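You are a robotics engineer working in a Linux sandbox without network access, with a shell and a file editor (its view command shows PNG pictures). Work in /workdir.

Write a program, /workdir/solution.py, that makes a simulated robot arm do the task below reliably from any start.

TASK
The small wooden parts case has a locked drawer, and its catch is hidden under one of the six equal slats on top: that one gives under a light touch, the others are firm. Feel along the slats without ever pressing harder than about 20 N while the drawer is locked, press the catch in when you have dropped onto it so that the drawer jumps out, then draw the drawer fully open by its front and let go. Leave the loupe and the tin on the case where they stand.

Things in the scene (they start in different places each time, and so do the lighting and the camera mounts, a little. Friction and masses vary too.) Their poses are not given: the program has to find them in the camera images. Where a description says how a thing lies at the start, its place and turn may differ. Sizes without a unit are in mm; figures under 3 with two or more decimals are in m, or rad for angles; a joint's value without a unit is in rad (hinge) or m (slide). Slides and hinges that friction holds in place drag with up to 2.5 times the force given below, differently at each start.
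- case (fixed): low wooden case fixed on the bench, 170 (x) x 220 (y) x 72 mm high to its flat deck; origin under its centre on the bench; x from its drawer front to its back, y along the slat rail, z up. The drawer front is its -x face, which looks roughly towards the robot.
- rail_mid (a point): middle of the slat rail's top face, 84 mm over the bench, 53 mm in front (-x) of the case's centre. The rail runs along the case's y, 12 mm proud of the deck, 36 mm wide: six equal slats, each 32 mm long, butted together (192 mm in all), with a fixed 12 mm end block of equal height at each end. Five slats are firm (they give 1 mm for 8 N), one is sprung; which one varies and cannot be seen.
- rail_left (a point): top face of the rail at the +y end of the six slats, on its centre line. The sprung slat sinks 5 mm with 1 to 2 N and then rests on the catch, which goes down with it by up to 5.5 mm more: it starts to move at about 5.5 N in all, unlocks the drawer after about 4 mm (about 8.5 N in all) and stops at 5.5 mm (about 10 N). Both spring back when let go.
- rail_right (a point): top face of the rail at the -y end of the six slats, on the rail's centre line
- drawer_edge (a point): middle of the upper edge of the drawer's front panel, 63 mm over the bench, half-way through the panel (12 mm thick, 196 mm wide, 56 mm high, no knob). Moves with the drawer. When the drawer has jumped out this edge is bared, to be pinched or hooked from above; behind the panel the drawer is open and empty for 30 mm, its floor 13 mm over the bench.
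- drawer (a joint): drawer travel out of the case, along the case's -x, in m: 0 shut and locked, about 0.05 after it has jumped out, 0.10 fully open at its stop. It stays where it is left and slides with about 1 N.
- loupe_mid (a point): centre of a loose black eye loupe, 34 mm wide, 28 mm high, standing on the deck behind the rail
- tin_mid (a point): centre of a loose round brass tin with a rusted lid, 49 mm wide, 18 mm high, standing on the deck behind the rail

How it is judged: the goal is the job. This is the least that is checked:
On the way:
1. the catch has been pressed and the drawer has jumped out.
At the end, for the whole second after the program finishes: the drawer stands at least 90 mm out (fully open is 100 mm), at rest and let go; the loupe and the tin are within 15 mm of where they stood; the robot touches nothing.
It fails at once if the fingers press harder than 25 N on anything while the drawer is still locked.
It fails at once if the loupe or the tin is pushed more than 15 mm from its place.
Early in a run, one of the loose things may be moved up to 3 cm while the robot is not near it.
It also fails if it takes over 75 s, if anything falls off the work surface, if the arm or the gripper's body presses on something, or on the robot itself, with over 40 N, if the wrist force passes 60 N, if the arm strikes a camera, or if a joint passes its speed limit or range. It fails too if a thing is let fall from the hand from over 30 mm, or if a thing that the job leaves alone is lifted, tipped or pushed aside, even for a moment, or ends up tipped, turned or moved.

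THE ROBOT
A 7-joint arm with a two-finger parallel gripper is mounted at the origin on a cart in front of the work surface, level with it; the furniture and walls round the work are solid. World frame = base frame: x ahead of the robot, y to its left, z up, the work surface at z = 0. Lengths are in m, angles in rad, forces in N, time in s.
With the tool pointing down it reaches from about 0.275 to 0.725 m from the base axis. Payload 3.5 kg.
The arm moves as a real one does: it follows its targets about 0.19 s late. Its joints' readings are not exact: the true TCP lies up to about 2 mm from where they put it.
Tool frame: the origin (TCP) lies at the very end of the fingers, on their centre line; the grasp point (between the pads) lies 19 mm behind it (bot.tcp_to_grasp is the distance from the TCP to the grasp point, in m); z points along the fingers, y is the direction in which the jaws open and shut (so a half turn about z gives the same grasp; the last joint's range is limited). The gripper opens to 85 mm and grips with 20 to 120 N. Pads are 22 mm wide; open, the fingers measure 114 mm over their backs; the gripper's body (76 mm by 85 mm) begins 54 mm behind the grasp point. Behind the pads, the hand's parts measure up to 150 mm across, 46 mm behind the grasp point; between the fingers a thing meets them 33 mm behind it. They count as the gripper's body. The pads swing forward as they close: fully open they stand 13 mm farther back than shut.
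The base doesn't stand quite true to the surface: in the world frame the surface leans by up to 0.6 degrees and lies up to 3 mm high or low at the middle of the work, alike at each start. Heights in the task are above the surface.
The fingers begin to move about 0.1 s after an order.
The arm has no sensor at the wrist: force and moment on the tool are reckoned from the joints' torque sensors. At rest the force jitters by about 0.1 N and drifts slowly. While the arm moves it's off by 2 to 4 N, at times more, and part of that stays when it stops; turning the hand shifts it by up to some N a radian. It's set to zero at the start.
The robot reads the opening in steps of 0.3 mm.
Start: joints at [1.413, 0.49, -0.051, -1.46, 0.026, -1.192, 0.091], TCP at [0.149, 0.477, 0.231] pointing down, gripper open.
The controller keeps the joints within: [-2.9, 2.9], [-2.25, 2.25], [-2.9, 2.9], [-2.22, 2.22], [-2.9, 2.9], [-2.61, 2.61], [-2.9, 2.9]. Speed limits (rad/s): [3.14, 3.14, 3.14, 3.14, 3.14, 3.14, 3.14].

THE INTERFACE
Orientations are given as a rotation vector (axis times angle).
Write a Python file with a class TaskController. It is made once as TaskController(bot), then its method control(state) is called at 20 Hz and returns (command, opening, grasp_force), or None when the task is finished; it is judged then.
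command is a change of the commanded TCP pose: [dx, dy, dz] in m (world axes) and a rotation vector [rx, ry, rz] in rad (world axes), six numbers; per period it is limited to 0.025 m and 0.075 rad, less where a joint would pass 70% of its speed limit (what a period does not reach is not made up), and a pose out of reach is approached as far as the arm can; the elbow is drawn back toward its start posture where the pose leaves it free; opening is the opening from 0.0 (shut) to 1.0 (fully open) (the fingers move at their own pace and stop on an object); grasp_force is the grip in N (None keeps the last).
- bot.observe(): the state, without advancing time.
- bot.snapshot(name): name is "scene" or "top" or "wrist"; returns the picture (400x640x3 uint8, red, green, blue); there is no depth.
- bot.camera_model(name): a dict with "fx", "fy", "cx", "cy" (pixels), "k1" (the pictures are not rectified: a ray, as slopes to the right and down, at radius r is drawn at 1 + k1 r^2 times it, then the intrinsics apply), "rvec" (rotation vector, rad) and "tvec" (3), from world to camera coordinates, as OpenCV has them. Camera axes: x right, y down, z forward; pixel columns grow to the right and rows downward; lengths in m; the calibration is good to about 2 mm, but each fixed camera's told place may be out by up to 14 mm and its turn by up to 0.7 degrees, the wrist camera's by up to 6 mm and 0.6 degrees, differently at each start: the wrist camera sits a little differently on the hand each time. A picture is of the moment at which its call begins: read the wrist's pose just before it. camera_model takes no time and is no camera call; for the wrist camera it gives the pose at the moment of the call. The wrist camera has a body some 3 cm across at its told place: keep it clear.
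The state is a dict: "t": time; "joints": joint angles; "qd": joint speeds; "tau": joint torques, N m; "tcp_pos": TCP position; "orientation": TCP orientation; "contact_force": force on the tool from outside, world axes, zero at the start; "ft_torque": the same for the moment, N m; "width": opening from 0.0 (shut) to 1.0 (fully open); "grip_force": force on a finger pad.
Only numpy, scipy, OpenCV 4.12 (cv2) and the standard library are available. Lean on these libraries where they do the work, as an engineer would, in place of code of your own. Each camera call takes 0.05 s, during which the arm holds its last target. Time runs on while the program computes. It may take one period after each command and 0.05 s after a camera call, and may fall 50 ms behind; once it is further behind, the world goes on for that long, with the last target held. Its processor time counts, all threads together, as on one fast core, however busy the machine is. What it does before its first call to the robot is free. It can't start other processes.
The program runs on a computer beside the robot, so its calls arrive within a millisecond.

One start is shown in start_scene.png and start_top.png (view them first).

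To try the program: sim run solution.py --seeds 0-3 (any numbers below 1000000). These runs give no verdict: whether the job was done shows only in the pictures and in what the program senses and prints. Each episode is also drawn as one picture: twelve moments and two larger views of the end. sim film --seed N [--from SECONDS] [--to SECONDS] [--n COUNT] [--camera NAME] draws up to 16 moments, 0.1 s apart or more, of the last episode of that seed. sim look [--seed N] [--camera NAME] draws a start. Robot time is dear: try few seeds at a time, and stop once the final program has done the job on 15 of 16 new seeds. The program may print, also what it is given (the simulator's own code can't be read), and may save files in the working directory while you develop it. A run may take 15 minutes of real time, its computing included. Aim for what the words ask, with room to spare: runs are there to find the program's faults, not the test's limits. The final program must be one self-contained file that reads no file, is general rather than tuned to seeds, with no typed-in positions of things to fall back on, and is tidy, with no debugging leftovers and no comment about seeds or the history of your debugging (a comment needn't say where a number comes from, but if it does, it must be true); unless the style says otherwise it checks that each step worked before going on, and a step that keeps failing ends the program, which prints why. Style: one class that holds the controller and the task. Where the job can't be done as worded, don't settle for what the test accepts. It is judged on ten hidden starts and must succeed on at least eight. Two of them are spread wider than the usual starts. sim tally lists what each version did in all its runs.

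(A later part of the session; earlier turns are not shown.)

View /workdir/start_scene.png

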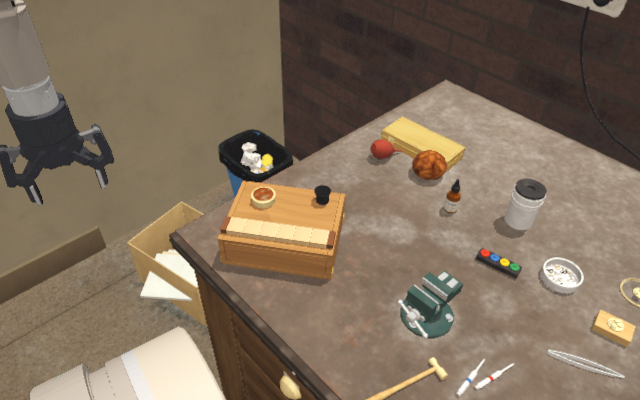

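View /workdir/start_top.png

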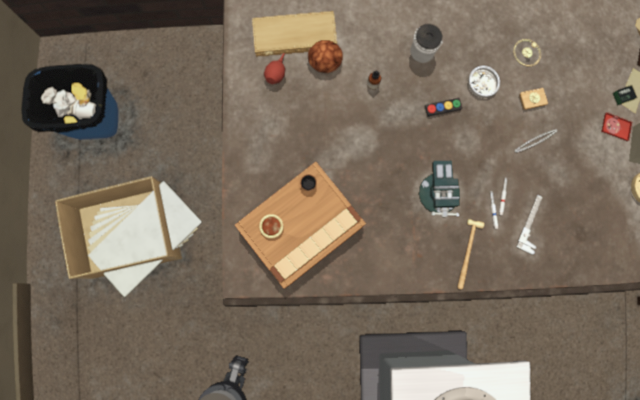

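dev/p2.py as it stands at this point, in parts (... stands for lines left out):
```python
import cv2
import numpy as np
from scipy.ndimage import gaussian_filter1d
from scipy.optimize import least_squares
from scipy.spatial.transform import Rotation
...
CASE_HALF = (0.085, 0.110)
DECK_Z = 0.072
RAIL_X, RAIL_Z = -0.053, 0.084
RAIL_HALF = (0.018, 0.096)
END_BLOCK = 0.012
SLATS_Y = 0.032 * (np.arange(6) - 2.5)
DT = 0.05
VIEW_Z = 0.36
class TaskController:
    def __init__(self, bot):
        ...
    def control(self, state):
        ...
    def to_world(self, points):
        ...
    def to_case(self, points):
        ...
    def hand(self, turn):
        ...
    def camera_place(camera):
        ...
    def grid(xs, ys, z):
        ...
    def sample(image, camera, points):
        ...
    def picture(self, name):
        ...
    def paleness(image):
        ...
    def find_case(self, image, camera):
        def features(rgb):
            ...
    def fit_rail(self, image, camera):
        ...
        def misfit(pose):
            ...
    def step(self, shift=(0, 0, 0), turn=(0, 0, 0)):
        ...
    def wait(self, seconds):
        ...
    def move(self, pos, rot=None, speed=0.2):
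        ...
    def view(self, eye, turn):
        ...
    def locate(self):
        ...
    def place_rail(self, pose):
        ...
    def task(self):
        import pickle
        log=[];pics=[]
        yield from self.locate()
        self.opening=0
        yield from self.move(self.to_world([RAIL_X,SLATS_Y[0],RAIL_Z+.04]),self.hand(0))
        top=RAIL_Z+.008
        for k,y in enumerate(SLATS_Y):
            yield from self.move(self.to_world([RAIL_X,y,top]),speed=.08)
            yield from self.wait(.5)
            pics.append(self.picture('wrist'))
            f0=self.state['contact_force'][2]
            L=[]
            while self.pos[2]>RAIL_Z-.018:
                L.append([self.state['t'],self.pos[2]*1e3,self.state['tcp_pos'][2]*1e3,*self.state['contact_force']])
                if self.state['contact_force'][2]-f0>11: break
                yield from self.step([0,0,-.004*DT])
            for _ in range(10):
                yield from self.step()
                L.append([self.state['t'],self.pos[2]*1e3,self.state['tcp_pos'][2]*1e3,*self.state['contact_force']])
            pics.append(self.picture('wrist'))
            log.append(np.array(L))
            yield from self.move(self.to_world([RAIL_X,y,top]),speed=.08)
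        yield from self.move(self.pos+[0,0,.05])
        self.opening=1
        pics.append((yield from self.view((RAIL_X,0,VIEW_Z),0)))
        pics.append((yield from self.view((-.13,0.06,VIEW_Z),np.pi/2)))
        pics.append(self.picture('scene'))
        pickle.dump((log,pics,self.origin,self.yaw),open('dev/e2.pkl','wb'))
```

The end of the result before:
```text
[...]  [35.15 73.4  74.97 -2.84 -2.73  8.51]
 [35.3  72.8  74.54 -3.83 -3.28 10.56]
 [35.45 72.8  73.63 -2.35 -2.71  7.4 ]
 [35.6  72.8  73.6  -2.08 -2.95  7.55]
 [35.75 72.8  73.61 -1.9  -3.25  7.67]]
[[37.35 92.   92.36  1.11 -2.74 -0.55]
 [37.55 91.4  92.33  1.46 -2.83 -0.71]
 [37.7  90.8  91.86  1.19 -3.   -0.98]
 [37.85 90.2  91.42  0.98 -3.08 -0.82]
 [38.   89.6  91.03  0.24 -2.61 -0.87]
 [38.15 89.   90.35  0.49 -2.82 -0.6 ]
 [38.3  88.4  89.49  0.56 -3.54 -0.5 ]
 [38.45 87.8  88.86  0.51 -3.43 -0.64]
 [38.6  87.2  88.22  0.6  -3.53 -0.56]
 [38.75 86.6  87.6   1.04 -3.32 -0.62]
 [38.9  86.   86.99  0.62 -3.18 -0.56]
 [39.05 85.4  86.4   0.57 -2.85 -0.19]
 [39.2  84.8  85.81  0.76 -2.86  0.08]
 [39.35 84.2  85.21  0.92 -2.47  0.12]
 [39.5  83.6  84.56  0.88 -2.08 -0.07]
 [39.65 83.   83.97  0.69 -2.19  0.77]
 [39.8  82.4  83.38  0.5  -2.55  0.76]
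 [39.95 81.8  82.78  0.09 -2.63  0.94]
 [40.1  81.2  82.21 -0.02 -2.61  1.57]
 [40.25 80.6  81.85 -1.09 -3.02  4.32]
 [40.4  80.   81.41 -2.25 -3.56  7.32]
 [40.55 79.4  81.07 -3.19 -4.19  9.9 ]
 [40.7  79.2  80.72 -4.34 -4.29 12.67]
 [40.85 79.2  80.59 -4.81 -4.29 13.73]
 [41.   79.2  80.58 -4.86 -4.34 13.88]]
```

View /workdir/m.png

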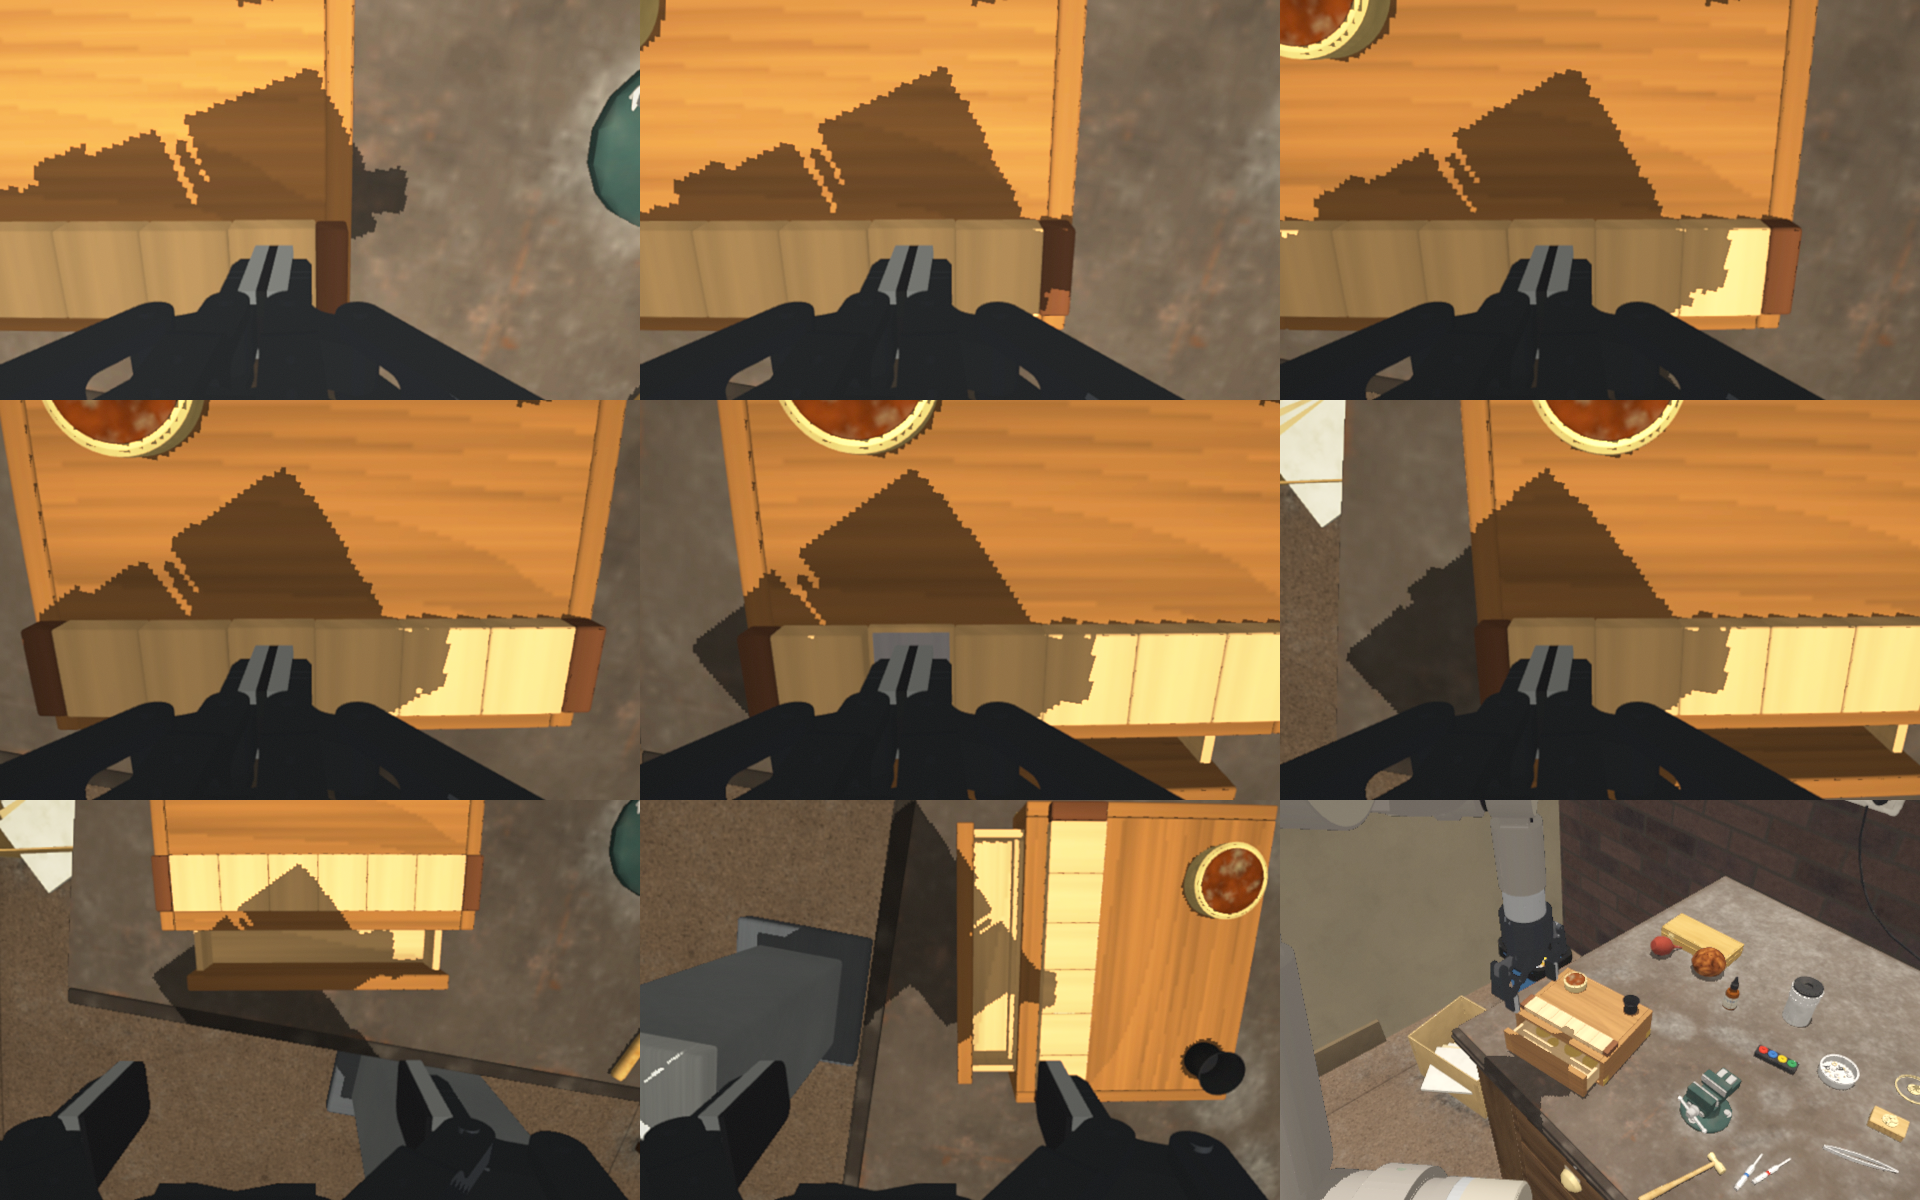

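```bash
cd /workdir; cat > solution.py <<'E'
"""Find the sprung slat of the parts case by touch, press its catch and draw the drawer open."""
import cv2
import numpy as np
from scipy.ndimage import gaussian_filter1d
from scipy.optimize import least_squares
from scipy.spatial.transform import Rotation

# The case, in its own frame (m).
CASE_HALF = (0.085, 0.110)
DECK_Z = 0.072
RAIL_X, RAIL_Z = -0.053, 0.084
RAIL_MID = np.array([RAIL_X, 0.0, RAIL_Z])
RAIL_HALF = (0.018, 0.096)
END_BLOCK = 0.012
SLATS_Y = 0.032 * (np.arange(6) - 2.5)
SLAT_DROP = 0.005               # free travel of the sprung slat
PRESS_DEPTH = 0.0098            # from a lightly loaded firm slat to near the catch's stop
PANEL_Z, PANEL_THICKNESS = 0.063, 0.012
FULL_TRAVEL = 0.100
JUMPED_TRAVEL = 0.025           # leaves room for a finger behind the panel
OPEN_TRAVEL = 0.095

# The hand. Its turns are reckoned from the case's x axis.
JAWS_ALONG_RAIL, JAWS_ACROSS_RAIL = 0.0, np.pi / 2
MAX_GAP, PINCH_GAP, PINCH_DEPTH = 0.085, 0.030, 0.016
VIEWPOINTS = {JAWS_ACROSS_RAIL: (RAIL_X, 0.06, 0.38),       # wrist camera, in the case's frame
              JAWS_ALONG_RAIL: (RAIL_X, 0.0, 0.38)}

# Forces (N).
TOUCH_FORCE = 5.0
PRESS_FORCE = 14.0
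STOP_FORCE = 7.0
BUMP_FORCE = 12.0
GRIP_FORCE = 20.0

FEEL_SPEED = 0.004              # m/s
DT = 0.05
DEADLINE = 71.0                 # s
TRIES = 3


class TaskController:
    """The task is a generator that yields one pose change per control period."""

    def __init__(self, bot):
        cv2.setNumThreads(1)
        self.bot = bot
        self.state = None
        self.pos = self.rot = None          # commanded TCP pose
        self.opening = 1.0
        self.origin = self.yaw = None       # pose of the case
        self.view_error = None              # how far off things appear with the jaws across the rail
        self.stopping = False
        self.steps = self.task()

    def control(self, state):
        self.state = state
        command = next(self.steps, None)
        return None if command is None else (command, self.opening, GRIP_FORCE)

    # ---------------------------------------------------------------- the task

    def task(self):
        self.sync()
        try:
            yield from self.locate_case()
            travel = yield from self.unlock()
            travel = yield from self.open_drawer(travel)
            print(f"Done: the drawer stands {1000 * travel:.0f} mm out.")
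        except RuntimeError as reason:
            print(f"Stopped: {reason}.")
            self.stopping = True
            yield from self.withdraw()

    def locate_case(self):
        """Find the case from above, then its rail in two wrist views a quarter turn apart.

        The wrist camera's mounting error turns with the hand, so the two views reveal it.
        """
        for _ in range(TRIES):
            if self.find_case(*self.picture("top")):
                break
            yield from self.wait(0.3)
        else:
            raise RuntimeError("the case is not to be seen from the top camera")

        fits, equations = [], []
        for turn in (JAWS_ACROSS_RAIL, JAWS_ALONG_RAIL):
            for _ in range(TRIES):
                fit, good = self.fit_rail(*(yield from self.view(turn)))
                self.place_case(fit)
                if good:
                    break
            else:
                raise RuntimeError("the slat rail is not to be seen from the wrist camera")
            fits.append(fit)
            equations.append([np.eye(2), self.rot.as_matrix()[:2, :2]])
        rail = np.mean(fits, axis=0)
        rail[:2] = np.linalg.solve(np.block(equations), np.ravel([fit[:2] for fit in fits]))[:2]
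        self.place_case(rail)
        self.view_error = fits[0][:3] - self.to_world(RAIL_MID)

    def unlock(self):
        """Find and press the catch until the drawer is seen to be out; returns its travel."""
        for _ in range(TRIES):
            found = yield from self.feel_slats()
            if found:
                yield from self.press_catch(*found)
            yield from self.rise(RAIL_Z + 0.05)
            travel = yield from self.look_at_drawer()
            if travel > JUMPED_TRAVEL:
                print(f"The drawer jumped out by {1000 * travel:.0f} mm.")
                return travel
            print("The drawer did not jump out." if found else "No slat gave way.")
        raise RuntimeError("the drawer stays locked")

    def feel_slats(self):
        """Touch slat after slat until one lies lower than its neighbour, and stay on that one.

        Returns the firm neighbour's height and the no-load force reading, or None.
        """
        slats = sorted((self.to_world([RAIL_X, y, 0.0])[:2] for y in SLATS_Y), key=np.linalg.norm)
        hover = RAIL_Z + 0.010
        self.opening = 0.0
        yield from self.move([*slats[0], RAIL_Z + 0.04], self.hand(JAWS_ALONG_RAIL))
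        last_height, _ = yield from self.touch(slats[0], hover)
        for last_slat, slat in zip(slats, slats[1:]):
            height, zero = yield from self.touch(slat, hover)
            if height < last_height - SLAT_DROP / 2:
                return last_height, zero
            if height > last_height + SLAT_DROP / 2:
                last_height, zero = yield from self.touch(last_slat, hover)
                if height > last_height + SLAT_DROP / 2:
                    return height, zero
            last_height, hover = height, height + 0.005
        return None

    def touch(self, slat, hover):
        """Lower the shut fingers on to a slat; returns where it bears and the no-load force."""
        yield from self.rise(hover)
        yield from self.move([*slat, hover], speed=0.08)
        yield from self.wait(0.3)
        zero = yield from self.mean_force()
        if np.linalg.norm(self.state["tcp_pos"][:2] - slat) > 0.006:
            raise RuntimeError("a slat is out of reach")
        floor = [*slat, RAIL_Z - 0.018]
        if not (yield from self.guarded_move(floor, FEEL_SPEED, TOUCH_FORCE, zero)):
            raise RuntimeError("the fingers felt no rail where it was seen")
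        return self.state["tcp_pos"][2], zero

    def press_catch(self, rail_height, zero):
        """Press on to the catch's full depth, slowing to a halt as the force nears its limit."""
        bottom = rail_height - PRESS_DEPTH
        for _ in range(round(4.0 / DT)):
            if self.state["tcp_pos"][2] < bottom:
                break
            spare = PRESS_FORCE - (self.state["contact_force"] - zero)[2]
            yield self.step((0.0, 0.0, -FEEL_SPEED * DT * np.clip(spare / 8.0, -1.0, 1.0)))
        yield from self.wait(0.4)

    def open_drawer(self, travel):
        """Draw the drawer until it is seen to be fully open; returns its travel."""
        for _ in range(TRIES):
            if (yield from self.pinch_panel(travel)):
                yield from self.pull(FULL_TRAVEL - travel)
            else:
                print("The fingers did not get hold of the drawer's front.")
            yield from self.withdraw()
            travel = yield from self.look_at_drawer()
            if travel > OPEN_TRAVEL:
                return travel
            if travel < JUMPED_TRAVEL:
                break
        raise RuntimeError(f"the drawer is seen only {1000 * travel:.0f} mm out")

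    def pinch_panel(self, travel):
        """Pinch the front panel's upper edge from above; returns whether it is held."""
        x = -CASE_HALF[0] - travel + PANEL_THICKNESS / 2
        self.opening = PINCH_GAP / MAX_GAP
        yield from self.move(self.to_world([x, 0.0, RAIL_Z + 0.03]), self.hand(JAWS_ACROSS_RAIL))
        yield from self.move(self.to_world([x, 0.0, PANEL_Z + 0.012]), speed=0.1)
        yield from self.wait(0.2)
        zero = yield from self.mean_force()
        grip = self.to_world([x, 0.0, PANEL_Z - PINCH_DEPTH])
        if (yield from self.guarded_move(grip, 0.015, BUMP_FORCE, zero)):
            return False
        yield from self.wait(0.2)
        self.opening = 0.0
        yield from self.wait(0.9)
        return abs(self.state["width"] * MAX_GAP - PANEL_THICKNESS) < 0.004

    def pull(self, distance):
        """Draw the held drawer out, creep up to its stop and take the load off again."""
        outward = -np.array([np.cos(self.yaw), np.sin(self.yaw), 0.0])
        stop = self.pos + distance * outward
        margin = 0.007
        zero = yield from self.mean_force()
        if distance > margin:
            yield from self.guarded_move(stop - margin * outward, 0.025, BUMP_FORCE, zero)
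            yield from self.wait(0.2)
            zero = yield from self.mean_force()
        if (yield from self.guarded_move(stop + margin * outward, FEEL_SPEED, STOP_FORCE, zero)):
            yield from self.move(self.pos - 0.001 * outward)
        yield from self.wait(0.3)

    def withdraw(self):
        """Let go of anything held and lift the hand clear."""
        if self.opening == 0.0 and self.state["width"] * MAX_GAP > 0.003:
            self.opening = PINCH_GAP / MAX_GAP
            yield from self.wait(0.6)
        yield from self.rise(RAIL_Z + 0.04)

    def look_at_drawer(self):
        return self.drawer_travel(*(yield from self.view(JAWS_ACROSS_RAIL)))

    # ---------------------------------------------------------------- motion

    def sync(self):
        """Take the resting arm's pose as the commanded one."""
        self.pos = np.array(self.state["tcp_pos"], float)
        self.rot = Rotation.from_rotvec(self.state["orientation"])

    def step(self, shift=(0.0, 0.0, 0.0), turn=(0.0, 0.0, 0.0)):
        """Book one period's change of the commanded pose and return it as a command."""
        if self.state["t"] > DEADLINE and not self.stopping:
            raise RuntimeError("time has run out")
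        self.pos = self.pos + shift
        self.rot = Rotation.from_rotvec(turn) * self.rot
        return np.concatenate([shift, turn])

    def wait(self, seconds):
        for _ in range(round(seconds / DT)):
            yield self.step()

    def mean_force(self):
        readings = []
        for _ in range(4):
            yield self.step()
            readings.append(self.state["contact_force"])
        return np.mean(readings, axis=0)

    def move(self, pos, rot=None, speed=0.25, turn_speed=1.3):
        """Move through free space in a straight line, easing in and out."""
        shift = pos - self.pos
        turn = np.zeros(3) if rot is None else (rot * self.rot.inv()).as_rotvec()
        seconds = 1.5 * max(np.linalg.norm(shift) / speed, np.linalg.norm(turn) / turn_speed, 0.2)
        phase = np.linspace(0.0, 1.0, int(seconds / DT) + 2)
        for share in np.diff(3 * phase ** 2 - 2 * phase ** 3):
            yield self.step(shift * share, turn * share)

    def rise(self, height):
        if self.pos[2] < height:
            yield from self.move([*self.pos[:2], height], speed=0.1)
            yield from self.wait(0.1)

    def guarded_move(self, pos, speed, limit, zero):
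        """Move at a steady speed; returns True at once if the opposing force passes the limit."""
        shift = pos - self.pos
        length = np.linalg.norm(shift)
        periods = int(np.ceil(length / (speed * DT)))
        for _ in range(periods):
            yield self.step(shift / periods)
            if (zero - self.state["contact_force"]) @ shift / length > limit:
                return True
        return False

    def view(self, turn):
        """Bring the wrist camera over the rail, fingers open, and take a picture."""
        eye = self.camera_place(self.bot.camera_model("wrist"))
        now = self.bot.observe()
        mount = Rotation.from_rotvec(now["orientation"]).inv().apply(eye - now["tcp_pos"])
        hand = self.hand(turn)
        self.opening = 1.0
        yield from self.move(self.to_world(VIEWPOINTS[turn]) - hand.apply(mount), hand)
        yield from self.wait(0.6)
        self.sync()
        return self.picture("wrist")

    # ---------------------------------------------------------------- geometry

    def hand(self, turn):
        """The tool pointing down, turned so far from the case's x axis."""
        return Rotation.from_euler("xz", [np.pi, self.yaw + turn])

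    def place_case(self, rail):
        """Stand the case on the bench under a rail pose (x, y, z, yaw)."""
        self.yaw = rail[3]
        self.origin = np.array([*rail[:2], RAIL_Z]) - self.turned(RAIL_MID, self.yaw)

    def to_world(self, points):
        return self.turned(points, self.yaw) + self.origin

    @staticmethod
    def turned(points, yaw):
        return np.asarray(points) @ Rotation.from_euler("z", yaw).as_matrix().T

    @staticmethod
    def grid(xs, ys, z):
        x, y = np.meshgrid(xs, ys, indexing="ij")
        return np.dstack([x, y, np.full_like(x, z)])

    # ---------------------------------------------------------------- vision

    def picture(self, name):
        camera = self.bot.camera_model(name)
        return self.bot.snapshot(name).astype(np.float32), camera

    @staticmethod
    def camera_place(camera):
        return -Rotation.from_rotvec(camera["rvec"]).inv().apply(camera["tvec"])

    @staticmethod
    def sample(image, camera, points):
        """The image's values at a two-dimensional array of world points."""
        rays = points @ Rotation.from_rotvec(camera["rvec"]).as_matrix().T + camera["tvec"]
        slopes = rays[..., :2] / rays[..., 2:]
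        slopes *= 1 + camera["k1"] * np.minimum((slopes ** 2).sum(-1, keepdims=True), 1.0)
        pixels = slopes * [camera["fx"], camera["fy"]] + [camera["cx"], camera["cy"]]
        return cv2.remap(image, pixels.astype(np.float32), None, cv2.INTER_LINEAR,
                         borderMode=cv2.BORDER_REPLICATE)

    @staticmethod
    def paleness(image):
        """Low on the case's orange wood, high on slats and bench, in light and shadow alike."""
        return (image[..., 1] + image[..., 2] + 2) / (2 * image[..., 0] + 2)

    def find_case(self, image, camera):
        """Match a drawing of the case to a plan of the bench; returns whether it was found."""
        def features(rgb):
            rgb = cv2.GaussianBlur(rgb, (0, 0), 0.7)
            return np.dstack([rgb[..., 1], rgb[..., 0] - rgb[..., 2]])

        cell, half = 0.004, 38
        bench = self.grid(np.arange(0.1, 1.0, cell), np.arange(-0.7, 0.8, cell), DECK_Z)
        plan = self.sample(features(image), camera, bench)
        span = np.arange(-half, half + 1) * cell
        patch = self.grid(span, span, 0.0)
        matches = []
        for yaw in np.radians(np.arange(-100, 120, 4)):
            x, y, _ = np.moveaxis(self.turned(patch, -yaw), 2, 0)
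            rail = abs(x - RAIL_X) < RAIL_HALF[0]
            drawing = np.full(patch.shape, (125, 105, 90), np.float32)
            drawing[(abs(x) < CASE_HALF[0]) & (abs(y) < CASE_HALF[1])] = (220, 155, 105)
            drawing[rail & (abs(y) < RAIL_HALF[1] + END_BLOCK)] = (150, 90, 55)
            drawing[rail & (abs(y) < RAIL_HALF[1])] = (245, 215, 160)
            scores = cv2.matchTemplate(plan, features(drawing), cv2.TM_CCOEFF_NORMED)
            _, score, _, (j, i) = cv2.minMaxLoc(scores)
            matches.append((score, yaw, *bench[i + half, j + half, :2]))
        score, self.yaw, x, y = max(matches)
        self.origin = np.array([x, y, 0.0])
        return score > 0.6

    def match_rail(self, pale, camera):
        """The centre and yaw of the pale strip of slats, near where it is expected."""
        cell, rim = 0.001, 10
        size = np.round(2 * np.array(RAIL_HALF) / cell).astype(int) + 1
        drawing = np.pad(np.ones(size, np.float32), rim)
        di, dj = size // 2 + rim
        area = self.grid(np.arange(-0.065, 0.065, cell), np.arange(-0.145, 0.145, cell), 0.0)
        matches = []
        for yaw in self.yaw + np.radians(np.linspace(-7.5, 7.5, 11)):
            points = self.turned(area, yaw) + self.to_world(RAIL_MID)
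            scores = cv2.matchTemplate(self.sample(pale, camera, points), drawing, cv2.TM_CCOEFF_NORMED)
            _, score, _, (j, i) = cv2.minMaxLoc(scores)
            matches.append((score, yaw, *points[i + di, j + dj]))
        _, yaw, *centre = max(matches)
        return np.array(centre), yaw

    def fit_rail(self, image, camera):
        """Fit the slats' outline to its edges; returns (x, y, z, yaw) and whether all sides agree."""
        pale = self.paleness(image)
        centre, yaw = self.match_rail(pale, camera)
        per_side = 30
        normals = np.repeat([(1, 0, 0), (0, 1, 0), (-1, 0, 0), (0, -1, 0)], per_side, axis=0)
        along = np.tile(np.linspace(-0.85, 0.85, per_side), 4)[:, None]
        outline = (normals + along * self.turned(normals, np.pi / 2)) * [*RAIL_HALF, 0.0]
        scans = outline[:, None] + normals[:, None] * np.linspace(-0.006, 0.006, 61)[:, None]
        scans = self.turned(scans, yaw) + centre
        slope = gaussian_filter1d(self.sample(pale, camera, scans), 2.5, axis=1, order=1)
        edges = scans[np.arange(len(scans)), slope.argmin(axis=1)]
        eye = self.camera_place(camera)

        def misfit(pose):
            points = eye + (edges - eye) * (pose[2] - eye[2]) / (centre[2] - eye[2])
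            return ((self.turned(points - pose[:3], -pose[3]) - outline) * normals).sum(axis=1)

        fit = least_squares(misfit, [*centre, yaw], loss="soft_l1", f_scale=0.0003, gtol=None)
        agreeing = (abs(fit.fun) < 0.001).reshape(4, per_side).mean(axis=1)
        return fit.x, agreeing.min() > 0.4 and abs(fit.x[2] - RAIL_Z) < 0.02

    def drawer_travel(self, image, camera):
        """How far the wood's outermost edge stands out of the case; 0 if there is none."""
        cell = 0.0005
        travels = np.arange(-0.01, FULL_TRAVEL + 0.012, cell)
        points = self.grid(-CASE_HALF[0] - travels, np.linspace(-0.06, 0.085, 40), PANEL_Z)
        plan = self.sample(self.paleness(image), camera, self.to_world(points) + self.view_error)
        profile = np.median(plan, axis=1)
        # The front edge has the panel's whole thickness of wood behind it and no wood before it.
        band, gap = round(PANEL_THICKNESS / cell) - 4, 3
        contrast = np.zeros(len(profile))
        for i in range(band, len(profile) - 2 * gap):
            contrast[i] = profile[i + gap:i + 2 * band].min() - profile[i - band:i - gap].max()
        best = contrast.argmax()
        if contrast[best] < 0.03:
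            return 0.0
        near = slice(best - gap, best + gap + 1)
        return travels[near][gaussian_filter1d(profile, 1.0, order=1)[near].argmax()]
E
cat > dev/tail.py <<'E'


_T = TaskController
class TaskController(_T):
    def __init__(s, bot):
        super().__init__(bot); s.L=[]; s.P=[]
    def control(s, st):
        r=super().control(st)
        s.L.append([st['t'],*s.pos,*st['tcp_pos'],*st['contact_force'],st['width'],*st['joints']])
        if r is None:
            import pickle
            n=f"dev/r_{int(s.origin[0]*1e3)}_{int(s.origin[1]*1e3)}.pkl"; print(n,'yaw',round(np.degrees(s.yaw)),'viewerr',np.round(s.view_error*1e3,1))
            pickle.dump((np.array(s.L),s.P,s.origin,s.yaw,s.view_error),open(n,'wb'))
        return r
    def picture(s,n):
        p=super().picture(n); s.P.append((p[0].astype(np.uint8),p[1],s.origin,s.yaw)); return p
    def touch(s,slat,hover):
        r=yield from super().touch(slat,hover); print('touch t %.1f r %.3f h %.1f'%(s.state['t'],np.linalg.norm(slat),r[0]*1e3)); return r
    def press_catch(s,h,zero):
        n=len(s.L); yield from super().press_catch(h,zero); L=np.array(s.L[n:])
        print('press %.1fs depth %.1f Fmax %.1f Fend %.1f'%(len(L)*DT,(h-L[:,6].min())*1e3,L[:,9].max()-zero[2],L[-1,9]-zero[2]))
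    def pull(s,d):
        p=s.state['tcp_pos']; w=s.state['width']; yield from super().pull(d); print('pull want %.1f got %.1f width %.1f'%(d*1e3,np.linalg.norm(s.state['tcp_pos']-p)*1e3,w*85))
E
cat > dev/t.py <<'E'
import sys,pickle; sys.path.insert(0,'.')
from solution import *
log,pics,o,y=pickle.load(open('dev/e2.pkl','rb'))
c=TaskController(None); c.origin=o;c.yaw=y;c.view_error=np.zeros(3)
print([c.drawer_travel(*p) for p in pics[12:14]])
import glob
for f in glob.glob('dev/v_*'):
    (x,y,yaw),views,log=pickle.load(open(f,'rb'))
    for st,cam,im in views[:2]:
        c.origin=np.array([x,y,0]);c.yaw=yaw
        r=c.fit_rail(im.astype(np.float32),cam); c.place_case(r[0]); print(r,c.drawer_travel(im.astype(np.float32),cam))
E
python3 dev/t.py && cat solution.py dev/tail.py > dev/logged.py && sim run dev/logged.py --seeds 4-6
```

```text
[np.float64(0.04650000000000005), np.float64(0.04700000000000005)]
(array([0.48485304, 0.31569492, 0.08096459, 0.78157654]), np.True_) 0.00150000000000001
(array([0.48948889, 0.30937304, 0.08147339, 0.78106438]), np.True_) 0.0010000000000000096
(array([ 0.58632293,  0.25376951,  0.07894089, -0.06666201]), np.True_) 0.0010000000000000096
(array([ 0.59211741,  0.25102035,  0.07937188, -0.06893788]), np.True_) 0.0005000000000000091
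seed 4: ran (46.57 s, 0.27 s of it while the program computed)
  peaks (forces smoothed over 0.04 s; joint_speed as a share of its limit): {'wrist_N': 12.98, 'joint_speed': 0.39}
  printed:
    touch t 12.6 r 0.554 h 76.1
    touch t 17.7 r 0.570 h 80.6
    touch t 23.9 r 0.554 h 76.1
    press 3.1s depth 10.0 Fmax 13.3 Fend 11.6
    The drawer jumped out by 50 mm.
    pull want 50.5 got 52.5 width 11.2
    Done: the drawer stands 101 mm out.
    dev/r_564_302.pkl yaw -4 viewerr [-1.   0.1 -8.7]
seed 5: ran (51.38 s, 0.23 s of it while the program computed)
  peaks (forces smoothed over 0.04 s; joint_speed as a share of its limit): {'wrist_N': 13.62, 'joint_speed': 0.4}
  printed:
    touch t 12.1 r 0.608 h 79.8
    touch t 17.4 r 0.615 h 80.2
    touch t 20.5 r 0.624 h 80.3
    touch t 23.6 r 0.634 h 80.4
    touch t 27.6 r 0.646 h 76.2
    press 4.4s depth 9.8 Fmax 14.6 Fend 14.5
    The drawer jumped out by 50 mm.
    pull want 50.5 got 51.5 width 11.2
    Done: the drawer stands 100 mm out.
    dev/r_621_274.pkl yaw 7 viewerr [ 1.   4.3 -6. ]
seed 6: ran (41.38 s, 0.28 s of it while the program computed)
  peaks (forces smoothed over 0.04 s; joint_speed as a share of its limit): {'wrist_N': 15.28, 'joint_speed': 0.4}
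  printed:
    touch t 11.4 r 0.598 h 80.8
    touch t 17.6 r 0.617 h 76.6
    press 4.4s depth 9.7 Fmax 15.3 Fend 15.3
    The drawer jumped out by 50 mm.
    pull want 50.0 got 51.7 width 11.2
    Done: the drawer stands 100 mm out.
    dev/r_569_386.pkl yaw -4 viewerr [ 0.7 -1.2  1.9]
seed 4 drawn, picture: /workdir/pics/film_7_4.png
seed 5 drawn, picture: /workdir/pics/film_7_5.png
seed 6 drawn, picture: /workdir/pics/film_7_6.png
3 run
```

View /workdir/pics/film_7_6.png

```bash
cd /workdir; python3 -c "
import numpy as np,pickle
np.set_printoptions(suppress=True,precision=2,linewidth=200,threshold=100000)
L,P,o,y,_=pickle.load(open('dev/r_569_386.pkl','rb'))
L[:,1:7]*=1e3;L[:,10]*=85
print(L[(L[:,0]>16.5)&(L[:,0]<22.5)][::3,:10]); print(L[(L[:,0]>30)&(L[:,0]<39.5)][::4,:11])"
```

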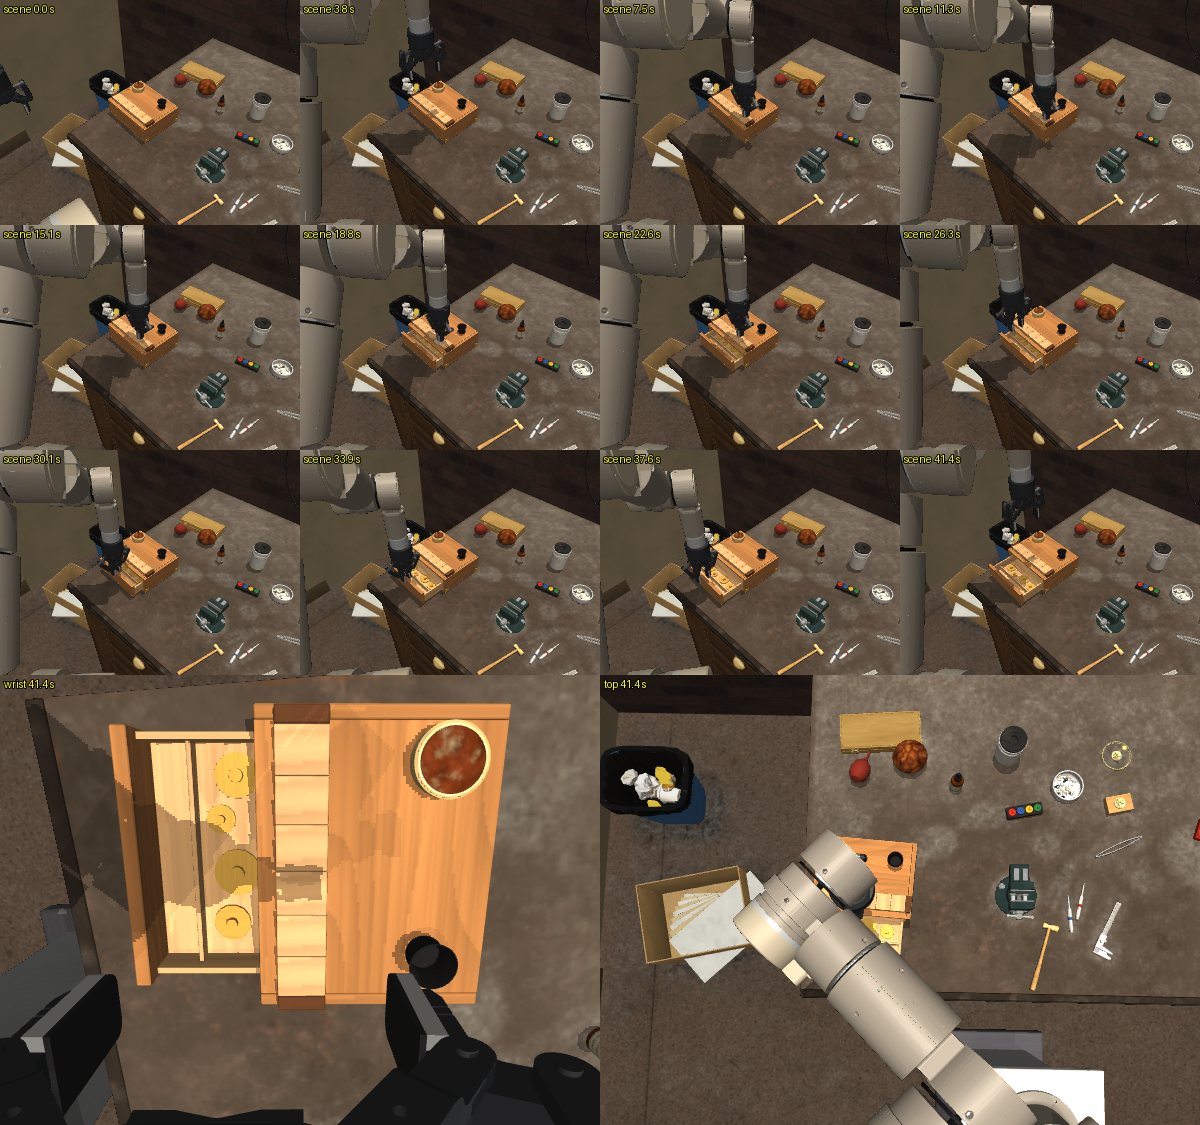

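```text
[[ 16.53 513.08 342.24  79.6  513.18 342.2   80.57   2.91  -6.02   2.4 ]
 [ 16.68 513.08 342.24  79.   513.18 342.2   79.94   3.06  -5.83   2.19]
 [ 16.83 513.08 342.24  78.4  513.17 342.21  79.34   2.85  -6.37   2.06]
 [ 16.98 513.08 342.24  77.8  513.17 342.21  78.73   2.91  -6.1    1.96]
 [ 17.13 513.08 342.24  77.2  513.16 342.21  78.13   2.98  -6.06   2.  ]
 [ 17.28 513.08 342.24  76.6  513.16 342.22  77.53   2.52  -5.83   1.96]
 [ 17.43 513.08 342.24  76.   513.15 342.22  76.92   2.66  -5.42   2.08]
 [ 17.58 513.08 342.24  75.41 513.16 342.24  76.61   1.1   -5.88   6.55]
 [ 17.73 513.08 342.24  74.93 513.15 342.24  76.29   0.02  -6.1    8.43]
 [ 17.88 513.08 342.24  74.59 513.14 342.25  75.94  -0.51  -6.3   10.25]
 [ 18.03 513.08 342.24  73.99 513.18 342.25  75.14   0.75  -6.16   6.14]
 [ 18.18 513.08 342.24  73.47 513.17 342.25  74.85  -0.26  -5.82   7.8 ]
 [ 18.33 513.08 342.24  73.1  513.16 342.26  74.46  -1.04  -6.2    9.92]
 [ 18.48 513.08 342.24  72.85 513.15 342.26  74.17  -1.5   -6.35  11.24]
 [ 18.63 513.08 342.24  72.56 513.22 342.28  73.95   0.21  -6.43   6.74]
 [ 18.78 513.08 342.24  72.09 513.19 342.27  73.38  -0.15  -6.5    8.5 ]
 [ 18.93 513.08 342.24  71.66 513.18 342.27  72.97  -0.46  -6.25   8.59]
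 [ 19.08 513.08 342.24  71.27 513.18 342.27  72.56  -0.42  -6.18   9.03]
 [ 19.23 513.08 342.24  70.9  513.18 342.27  72.17  -0.12  -6.05   9.36]
 [ 19.38 513.08 342.24  70.56 513.17 342.28  71.82   0.01  -6.13   9.76]
 [ 19.53 513.08 342.24  70.26 513.17 342.28  71.49  -0.13  -6.34  10.1 ]
 [ 19.68 513.08 342.24  69.97 513.17 342.28  71.19   0.07  -6.58  10.42]
 [ 19.83 513.08 342.24  69.81 513.18 342.28  71.07  -1.15  -6.62  13.25]
 [ 19.98 513.08 342.24  69.83 513.18 342.29  71.06  -2.01  -6.54  14.98]
 [ 20.13 513.08 342.24  69.91 513.18 342.29  71.06  -1.99  -6.58  15.15]
 [ 20.28 513.08 342.24  70.   513.18 342.29  71.06  -1.97  -6.62  15.33]
 [ 20.43 513.08 342.24  70.09 513.18 342.29  71.06  -2.13  -6.58  15.37]
 [ 20.58 513.08 342.24  70.18 513.18 342.28  71.06  -2.14  -6.56  15.43]
 [ 20.73 513.08 342.24  70.27 513.18 342.29  71.06  -2.02  -6.58  15.35]
 [ 20.88 513.08 342.24  70.36 513.18 342.29  71.06  -2.05  -6.64  15.34]
 [ 21.03 513.08 342.24  70.45 513.18 342.28  71.06  -2.08  -6.67  15.25]
 [ 21.18 513.08 342.24  70.54 513.18 342.29  71.06  -2.12  -6.65  15.31]
 [ 21.33 513.08 342.24  70.63 513.19 342.29  71.06  -2.08  -6.62  15.36]
 [ 21.48 513.08 342.24  70.72 513.18 342.29  71.06  -2.1   -6.62  15.37]
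 [ 21.63 513.08 342.24  70.75 513.18 342.29  71.06  -2.04  -6.64  15.28]
 [ 21.78 513.08 342.24  70.75 513.18 342.28  71.06  -2.06  -6.6   15.4 ]
 [ 21.93 513.08 342.24  70.75 513.18 342.29  71.06  -2.04  -6.59  15.41]
 [ 22.08 513.08 342.24  74.98 513.18 342.29  71.06  -2.04  -6.56  15.3 ]
 [ 22.23 513.08 342.24  85.69 513.13 342.24  71.36   4.05  -3.75  10.22]
 [ 22.38 513.08 342.24  99.88 512.65 341.74  78.03   3.15  -5.04   0.88]]
[[ 30.03 440.39 395.12  47.   440.26 395.23  47.03  -4.71  -1.26   5.68  11.2 ]
 [ 30.23 440.39 395.12  47.   440.42 395.21  47.03  -4.77  -1.49   6.08  11.2 ]
 [ 30.43 440.39 395.12  47.   440.5  395.21  47.02  -4.8   -1.78   6.19  11.2 ]
 [ 30.63 437.94 395.29  47.   440.58 395.2   47.02  -4.9   -2.14   6.36  11.2 ]
 [ 30.83 433.04 395.61  47.   439.82 395.26  47.02  -0.37  -2.89   6.82  11.2 ]
 [ 31.03 428.13 395.93  47.   435.47 395.57  47.01  -0.6   -2.1   11.16  11.2 ]
 [ 31.23 423.23 396.25  47.   430.59 395.93  47.04  -1.08  -2.68  10.84  11.2 ]
 [ 31.43 418.33 396.58  47.   425.69 396.28  47.07  -1.08  -2.14  10.28  11.2 ]
 [ 31.63 413.42 396.9   47.   420.8  396.63  47.1   -1.34  -2.48   9.93  11.2 ]
 [ 31.83 408.52 397.22  47.   415.9  396.99  47.13  -1.38  -2.67   9.55  11.2 ]
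 [ 32.03 403.61 397.54  47.   411.   397.34  47.15  -1.14  -2.05   9.92  11.2 ]
 [ 32.23 398.71 397.87  47.   406.1  397.7   47.18  -0.71  -2.66  11.12  11.2 ]
 [ 32.43 397.48 397.95  47.   401.22 398.05  47.21  -0.6   -2.51  11.4   11.2 ]
 [ 32.63 397.48 397.95  47.   399.34 398.19  47.22  -1.12  -2.08  11.33  11.2 ]
 [ 32.83 396.89 397.99  47.   399.08 398.2   47.23  -0.8   -1.62   9.9   11.2 ]
 [ 33.03 396.09 398.04  47.   398.62 398.23  47.24  -0.76  -1.86   9.49  11.2 ]
 [ 33.23 395.29 398.09  47.   397.98 398.28  47.23  -0.96  -2.05  11.64  11.2 ]
 [ 33.43 394.49 398.14  47.   397.18 398.33  47.23  -0.62  -2.32  11.57  11.2 ]
 [ 33.63 393.69 398.2   47.   396.37 398.39  47.24  -0.61  -2.54  11.89  11.2 ]
 [ 33.83 392.89 398.25  47.   395.58 398.45  47.24  -0.87  -2.82  12.42  11.2 ]
 [ 34.03 392.1  398.3   47.   394.78 398.5   47.24  -0.46  -2.67  12.7   11.2 ]
 [ 34.23 391.3  398.35  47.   393.98 398.56  47.25   0.19  -2.61  12.33  11.2 ]
 [ 34.43 390.5  398.41  47.   393.18 398.62  47.25   0.6   -2.2   12.31  11.2 ]
 [ 34.63 389.7  398.46  47.   392.38 398.67  47.26   0.4   -2.27  12.04  11.2 ]
 [ 34.83 388.9  398.51  47.   391.59 398.73  47.26  -0.41  -2.22  11.71  11.2 ]
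 [ 35.03 388.11 398.57  47.   390.8  398.79  47.27  -0.61  -2.73  11.51  11.2 ]
 [ 35.23 387.31 398.62  47.   389.99 398.84  47.27  -0.47  -2.43  11.42  11.2 ]
 [ 35.43 386.51 398.67  47.   389.2  398.9   47.28  -0.52  -1.96  11.12  11.2 ]
 [ 35.63 385.71 398.72  47.   389.03 398.91  47.3    2.33  -1.98   8.38  11.2 ]
 [ 35.83 384.91 398.78  47.   388.99 398.92  47.32   5.34  -1.8    5.78  11.2 ]
 [ 36.03 385.52 398.74  47.   388.97 398.93  47.33   7.8   -1.16   3.18  11.2 ]
 [ 36.23 385.91 398.71  47.   388.97 398.92  47.34   7.76  -0.95   3.08  11.2 ]
 [ 36.43 385.91 398.71  47.   388.97 398.92  47.34   7.57  -0.69   2.85  11.2 ]
 [ 36.63 385.91 398.71  47.   388.97 398.92  47.34   8.04  -0.37   2.06  11.2 ]
 [ 36.83 385.91 398.71  47.   386.52 399.17  46.74  -0.63   0.86   0.21  29.96]
 [ 37.03 385.91 398.71  47.   386.03 398.81  46.52  -1.27   0.61  -0.4   29.96]
 [ 37.23 385.91 398.71  50.31 385.89 398.79  46.59  -1.67   0.56  -0.67  29.96]
 [ 37.43 385.91 398.71  62.83 384.93 397.98  49.19  -1.35  -0.43  -1.16  29.96]
 [ 37.63 385.91 398.71  80.7  385.29 398.54  61.18  -2.72   0.6   -0.16  29.96]
 [ 37.83 385.91 398.71  99.64 385.79 398.68  78.67  -1.17   0.49  -1.83  29.96]
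 [ 38.03 385.91 398.71 115.37 385.8  398.77  97.36  -0.48  -0.38  -0.18  29.96]
 [ 38.23 385.91 398.71 123.61 386.   398.61 113.37  -2.13  -0.1   -1.27  29.96]
 [ 38.43 386.73 398.6  124.83 385.54 399.25 122.1   -2.37   0.08   0.59  29.96]
 [ 38.63 403.56 396.35 141.88 386.34 398.3  124.44  -3.08   0.83   0.06  43.27]
 [ 38.83 433.95 392.3  172.66 401.62 396.55 139.96  -3.09   0.66  -0.64  72.01]
 [ 39.03 467.04 387.88 206.18 430.26 393.01 169.07  -3.62   1.19  -1.5   85.02]
 [ 39.23 492.01 384.55 231.47 463.42 388.93 203.36  -3.04   0.71  -0.48  85.02]
 [ 39.43 498.87 383.63 238.42 489.47 384.98 229.17  -3.16   0.62  -0.11  85.02]]
```

```bash
cd /workdir; python3 - <<'E'
s=open('solution.py').read()
def rep(a,b):
    global s
    assert s.count(a)==1,a
    s=s.replace(a,b)
rep("PRESS_DEPTH = 0.0098 ","PRESS_DEPTH = 0.0093 ")
rep('''TOUCH_FORCE = 5.0
PRESS_FORCE = 14.0
STOP_FORCE = 7.0
BUMP_FORCE = 12.0
''','''TOUCH_RISE = 4.5                # a sudden rise by this much is a firm contact, not drift
GUARD_FORCE = 10.0
PRESS_FORCE = 14.0
''')
rep('''        last_height, _ = yield from self.touch(slats[0], hover)
        for last_slat, slat in zip(slats, slats[1:]):
            height, zero = yield from self.touch(slat, hover)
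''','''        last_height, _ = yield from self.touch(slats[0], RAIL_Z + 2 * clearance)
        hover = last_height + SLAT_DROP + clearance
        for last_slat, slat in zip(slats, slats[1:]):
            height, zero = yield from self.touch(slat, hover)
            hover = height + clearance
''')
rep("        hover = RAIL_Z + 0.010\n","        clearance = 0.0045\n")
rep("last_height, hover = height, height + 0.005","last_height = height")
rep("self.guarded_move(floor, FEEL_SPEED, TOUCH_FORCE, zero)","self.guarded_move(floor, FEEL_SPEED, zero, TOUCH_RISE)")
rep("self.guarded_move(grip, 0.015, BUMP_FORCE, zero)","self.guarded_move(grip, 0.012, zero)")
rep("0.025, BUMP_FORCE, zero)","0.025, zero)")
rep("FEEL_SPEED, STOP_FORCE, zero)","FEEL_SPEED, zero, TOUCH_RISE)")
rep("stop + margin * outward","stop + 0.01 * outward")
rep("self.pos - 0.001 * outward","self.pos - 0.002 * outward")
rep("PANEL_Z + 0.012]","PANEL_Z + 0.008]")
rep('''speed, limit, zero):
        """Move at a steady speed; returns True at once if the opposing force passes the limit."""
''','''speed, zero, sudden_rise=np.inf):
        """Move at a steady speed; returns True as soon as the opposing force is high or jumps."""
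''')
rep('''        for _ in range(periods):
            yield self.step(shift / periods)
            if (zero - self.state["contact_force"]) @ shift / length > limit:
''','''        loads = []
        for _ in range(periods):
            yield self.step(shift / periods)
            loads.append((zero - self.state["contact_force"]) @ shift / length)
            if loads[-1] > min(GUARD_FORCE, np.median(loads[-20:]) + sudden_rise):
''')
open('solution.py','w').write(s)
E
cat solution.py dev/tail.py > dev/logged.py; sim run dev/logged.py --seeds 30; sim run dev/logged.py --seeds 19; sim run dev/logged.py --seeds 22;sim run dev/logged.py --seeds 1
```

```text
seed 30: ran (41.88 s, 0.23 s of it while the program computed)
  peaks (forces smoothed over 0.04 s; joint_speed as a share of its limit): {'wrist_N': 12.58, 'joint_speed': 0.4}
  printed:
    touch t 11.5 r 0.639 h 80.1
    touch t 15.7 r 0.650 h 80.3
    touch t 19.8 r 0.662 h 76.2
    press 2.6s depth 9.6 Fmax 12.4 Fend 11.4
    The drawer jumped out by 49 mm.
    pull want 51.0 got 51.9 width 11.2
    Done: the drawer stands 101 mm out.
    dev/r_627_345.pkl yaw 6 viewerr [-1.  -2.3 -5.8]
seed 30 drawn, picture: /workdir/pics/film_8_30.png
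1 run
seed 19: ran (44.78 s, 0.23 s of it while the program computed)
  peaks (forces smoothed over 0.04 s; joint_speed as a share of its limit): {'wrist_N': 16.72, 'joint_speed': 0.4}
  printed:
    touch t 11.6 r 0.565 h 80.4
    touch t 15.8 r 0.591 h 80.3
    touch t 18.8 r 0.616 h 80.3
    touch t 22.9 r 0.643 h 76.0
    press 2.5s depth 9.7 Fmax 12.3 Fend 10.5
    The drawer jumped out by 50 mm.
    pull want 50.5 got 51.5 width 11.2
    Done: the drawer stands 101 mm out.
    dev/r_609_255.pkl yaw -29 viewerr [-2.5  1.3 -4.7]
seed 19 drawn, picture: /workdir/pics/film_9_19.png
1 run
seed 22: ran (39.19 s, 0.24 s of it while the program computed)
  peaks (forces smoothed over 0.04 s; joint_speed as a share of its limit): {'wrist_N': 12.64, 'joint_speed': 0.4}
  printed:
    touch t 11.9 r 0.615 h 79.8
    touch t 17.2 r 0.625 h 75.7
    press 2.6s depth 9.6 Fmax 12.3 Fend 10.6
    The drawer jumped out by 50 mm.
    pull want 50.5 got 51.8 width 11.2
    Done: the drawer stands 100 mm out.
    dev/r_632_278.pkl yaw 1 viewerr [ 0.6 -1.8 -5.3]
seed 22 drawn, picture: /workdir/pics/film_10_22.png
1 run
seed 1: ran (46.7 s, 0.25 s of it while the program computed)
  peaks (forces smoothed over 0.04 s; joint_speed as a share of its limit): {'wrist_N': 12.67, 'joint_speed': 0.37}
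  printed:
    touch t 10.8 r 0.571 h 81.5
    touch t 15.1 r 0.574 h 81.3
    touch t 18.1 r 0.579 h 81.2
    touch t 21.1 r 0.586 h 80.9
    touch t 25.2 r 0.594 h 76.3
    press 2.2s depth 9.8 Fmax 11.9 Fend 8.9
    The drawer jumped out by 49 mm.
    pull want 51.5 got 51.7 width 11.2
    Done: the drawer stands 101 mm out.
    dev/r_527_351.pkl yaw 45 viewerr [-1.  -5.4 -3.2]
seed 1 drawn, picture: /workdir/pics/film_11_1.png
1 run
```

```bash
cd /workdir; cat > dev/t2.py <<'E'
import sys,pickle,glob; sys.path.insert(0,'.')
from solution import *
rng=np.random.default_rng(0)
c=TaskController(None)
for f in sorted(glob.glob('dev/r_*')):
    L,P,o,y,ve=pickle.load(open(f,'rb'))
    out=[]
    for g in (1,.45,.7,1.25,1.5):
        t=g*(1+(g!=1)*rng.uniform(-.12,.12,3))
        aug=lambda p:(np.clip(p[0]*t+rng.normal(0,3*(g!=1),p[0].shape),0,255).astype(np.float32),p[1])
        ok=c.find_case(*aug(P[0])); e=np.linalg.norm(c.origin-o)
        c.origin=o+[*rng.uniform(-.028,.028,2),0]; c.yaw=y+rng.uniform(-.1,.1)
        r,good=c.fit_rail(*aug(P[1])); r2,good2=c.fit_rail(*aug(P[2]))
        c.origin,c.yaw,c.view_error=o,y,ve
        out.append('%d%d%d %2.0f %.1f %s'%(ok,good,good2,e*1e3,1e3*np.linalg.norm(r[:3]-ve-c.to_world(RAIL_MID)),[round(1e3*c.drawer_travel(*aug(P[k]))) for k in (1,3,-1)]))
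    print(' | '.join(out))
E
python3 dev/t2.py
```

```text
111 20 0.0 [2, 49, 101] | 101 20 2.7 [2, 49, 101] | 111 20 0.3 [2, 49, 101] | 111 20 0.6 [2, 1, 101] | 111 20 0.6 [2, 1, 2]
111 13 0.0 [1, 50, 101] | 111 13 0.0 [1, 49, 101] | 111 13 0.1 [1, 49, 101] | 111 13 0.1 [1, 50, 101] | 011 13 0.3 [1, 50, 101]
111  7 0.1 [1, 50, 100] | 111  7 0.1 [1, 50, 100] | 111  7 0.1 [1, 50, 100] | 111  7 0.6 [1, 50, 100] | 111  7 0.8 [2, 50, 100]
111 19 0.0 [2, 50, 101] | 111 19 0.4 [2, 50, 101] | 111 19 0.1 [2, 50, 101] | 111 19 0.1 [0, 50, 101] | 111 19 0.4 [0, 50, 101]
111  6 0.1 [1, 50, 100] | 111  6 0.4 [1, 50, 100] | 111  6 0.2 [1, 50, 100] | 111  6 0.3 [1, 1, 100] | 011  3 1.5 [0, 1, 1]
111 18 0.1 [1, 49, 101] | 111 18 0.2 [1, 49, 101] | 111 18 0.1 [1, 49, 101] | 111 18 1.4 [1, 49, 101] | 111 18 1.4 [1, 49, 101]
111  8 0.0 [1, 50, 100] | 111  8 0.4 [1, 50, 100] | 111  8 0.0 [1, 50, 100] | 111  8 0.4 [1, 50, 100] | 011  8 2.4 [1, 50, 100]
```

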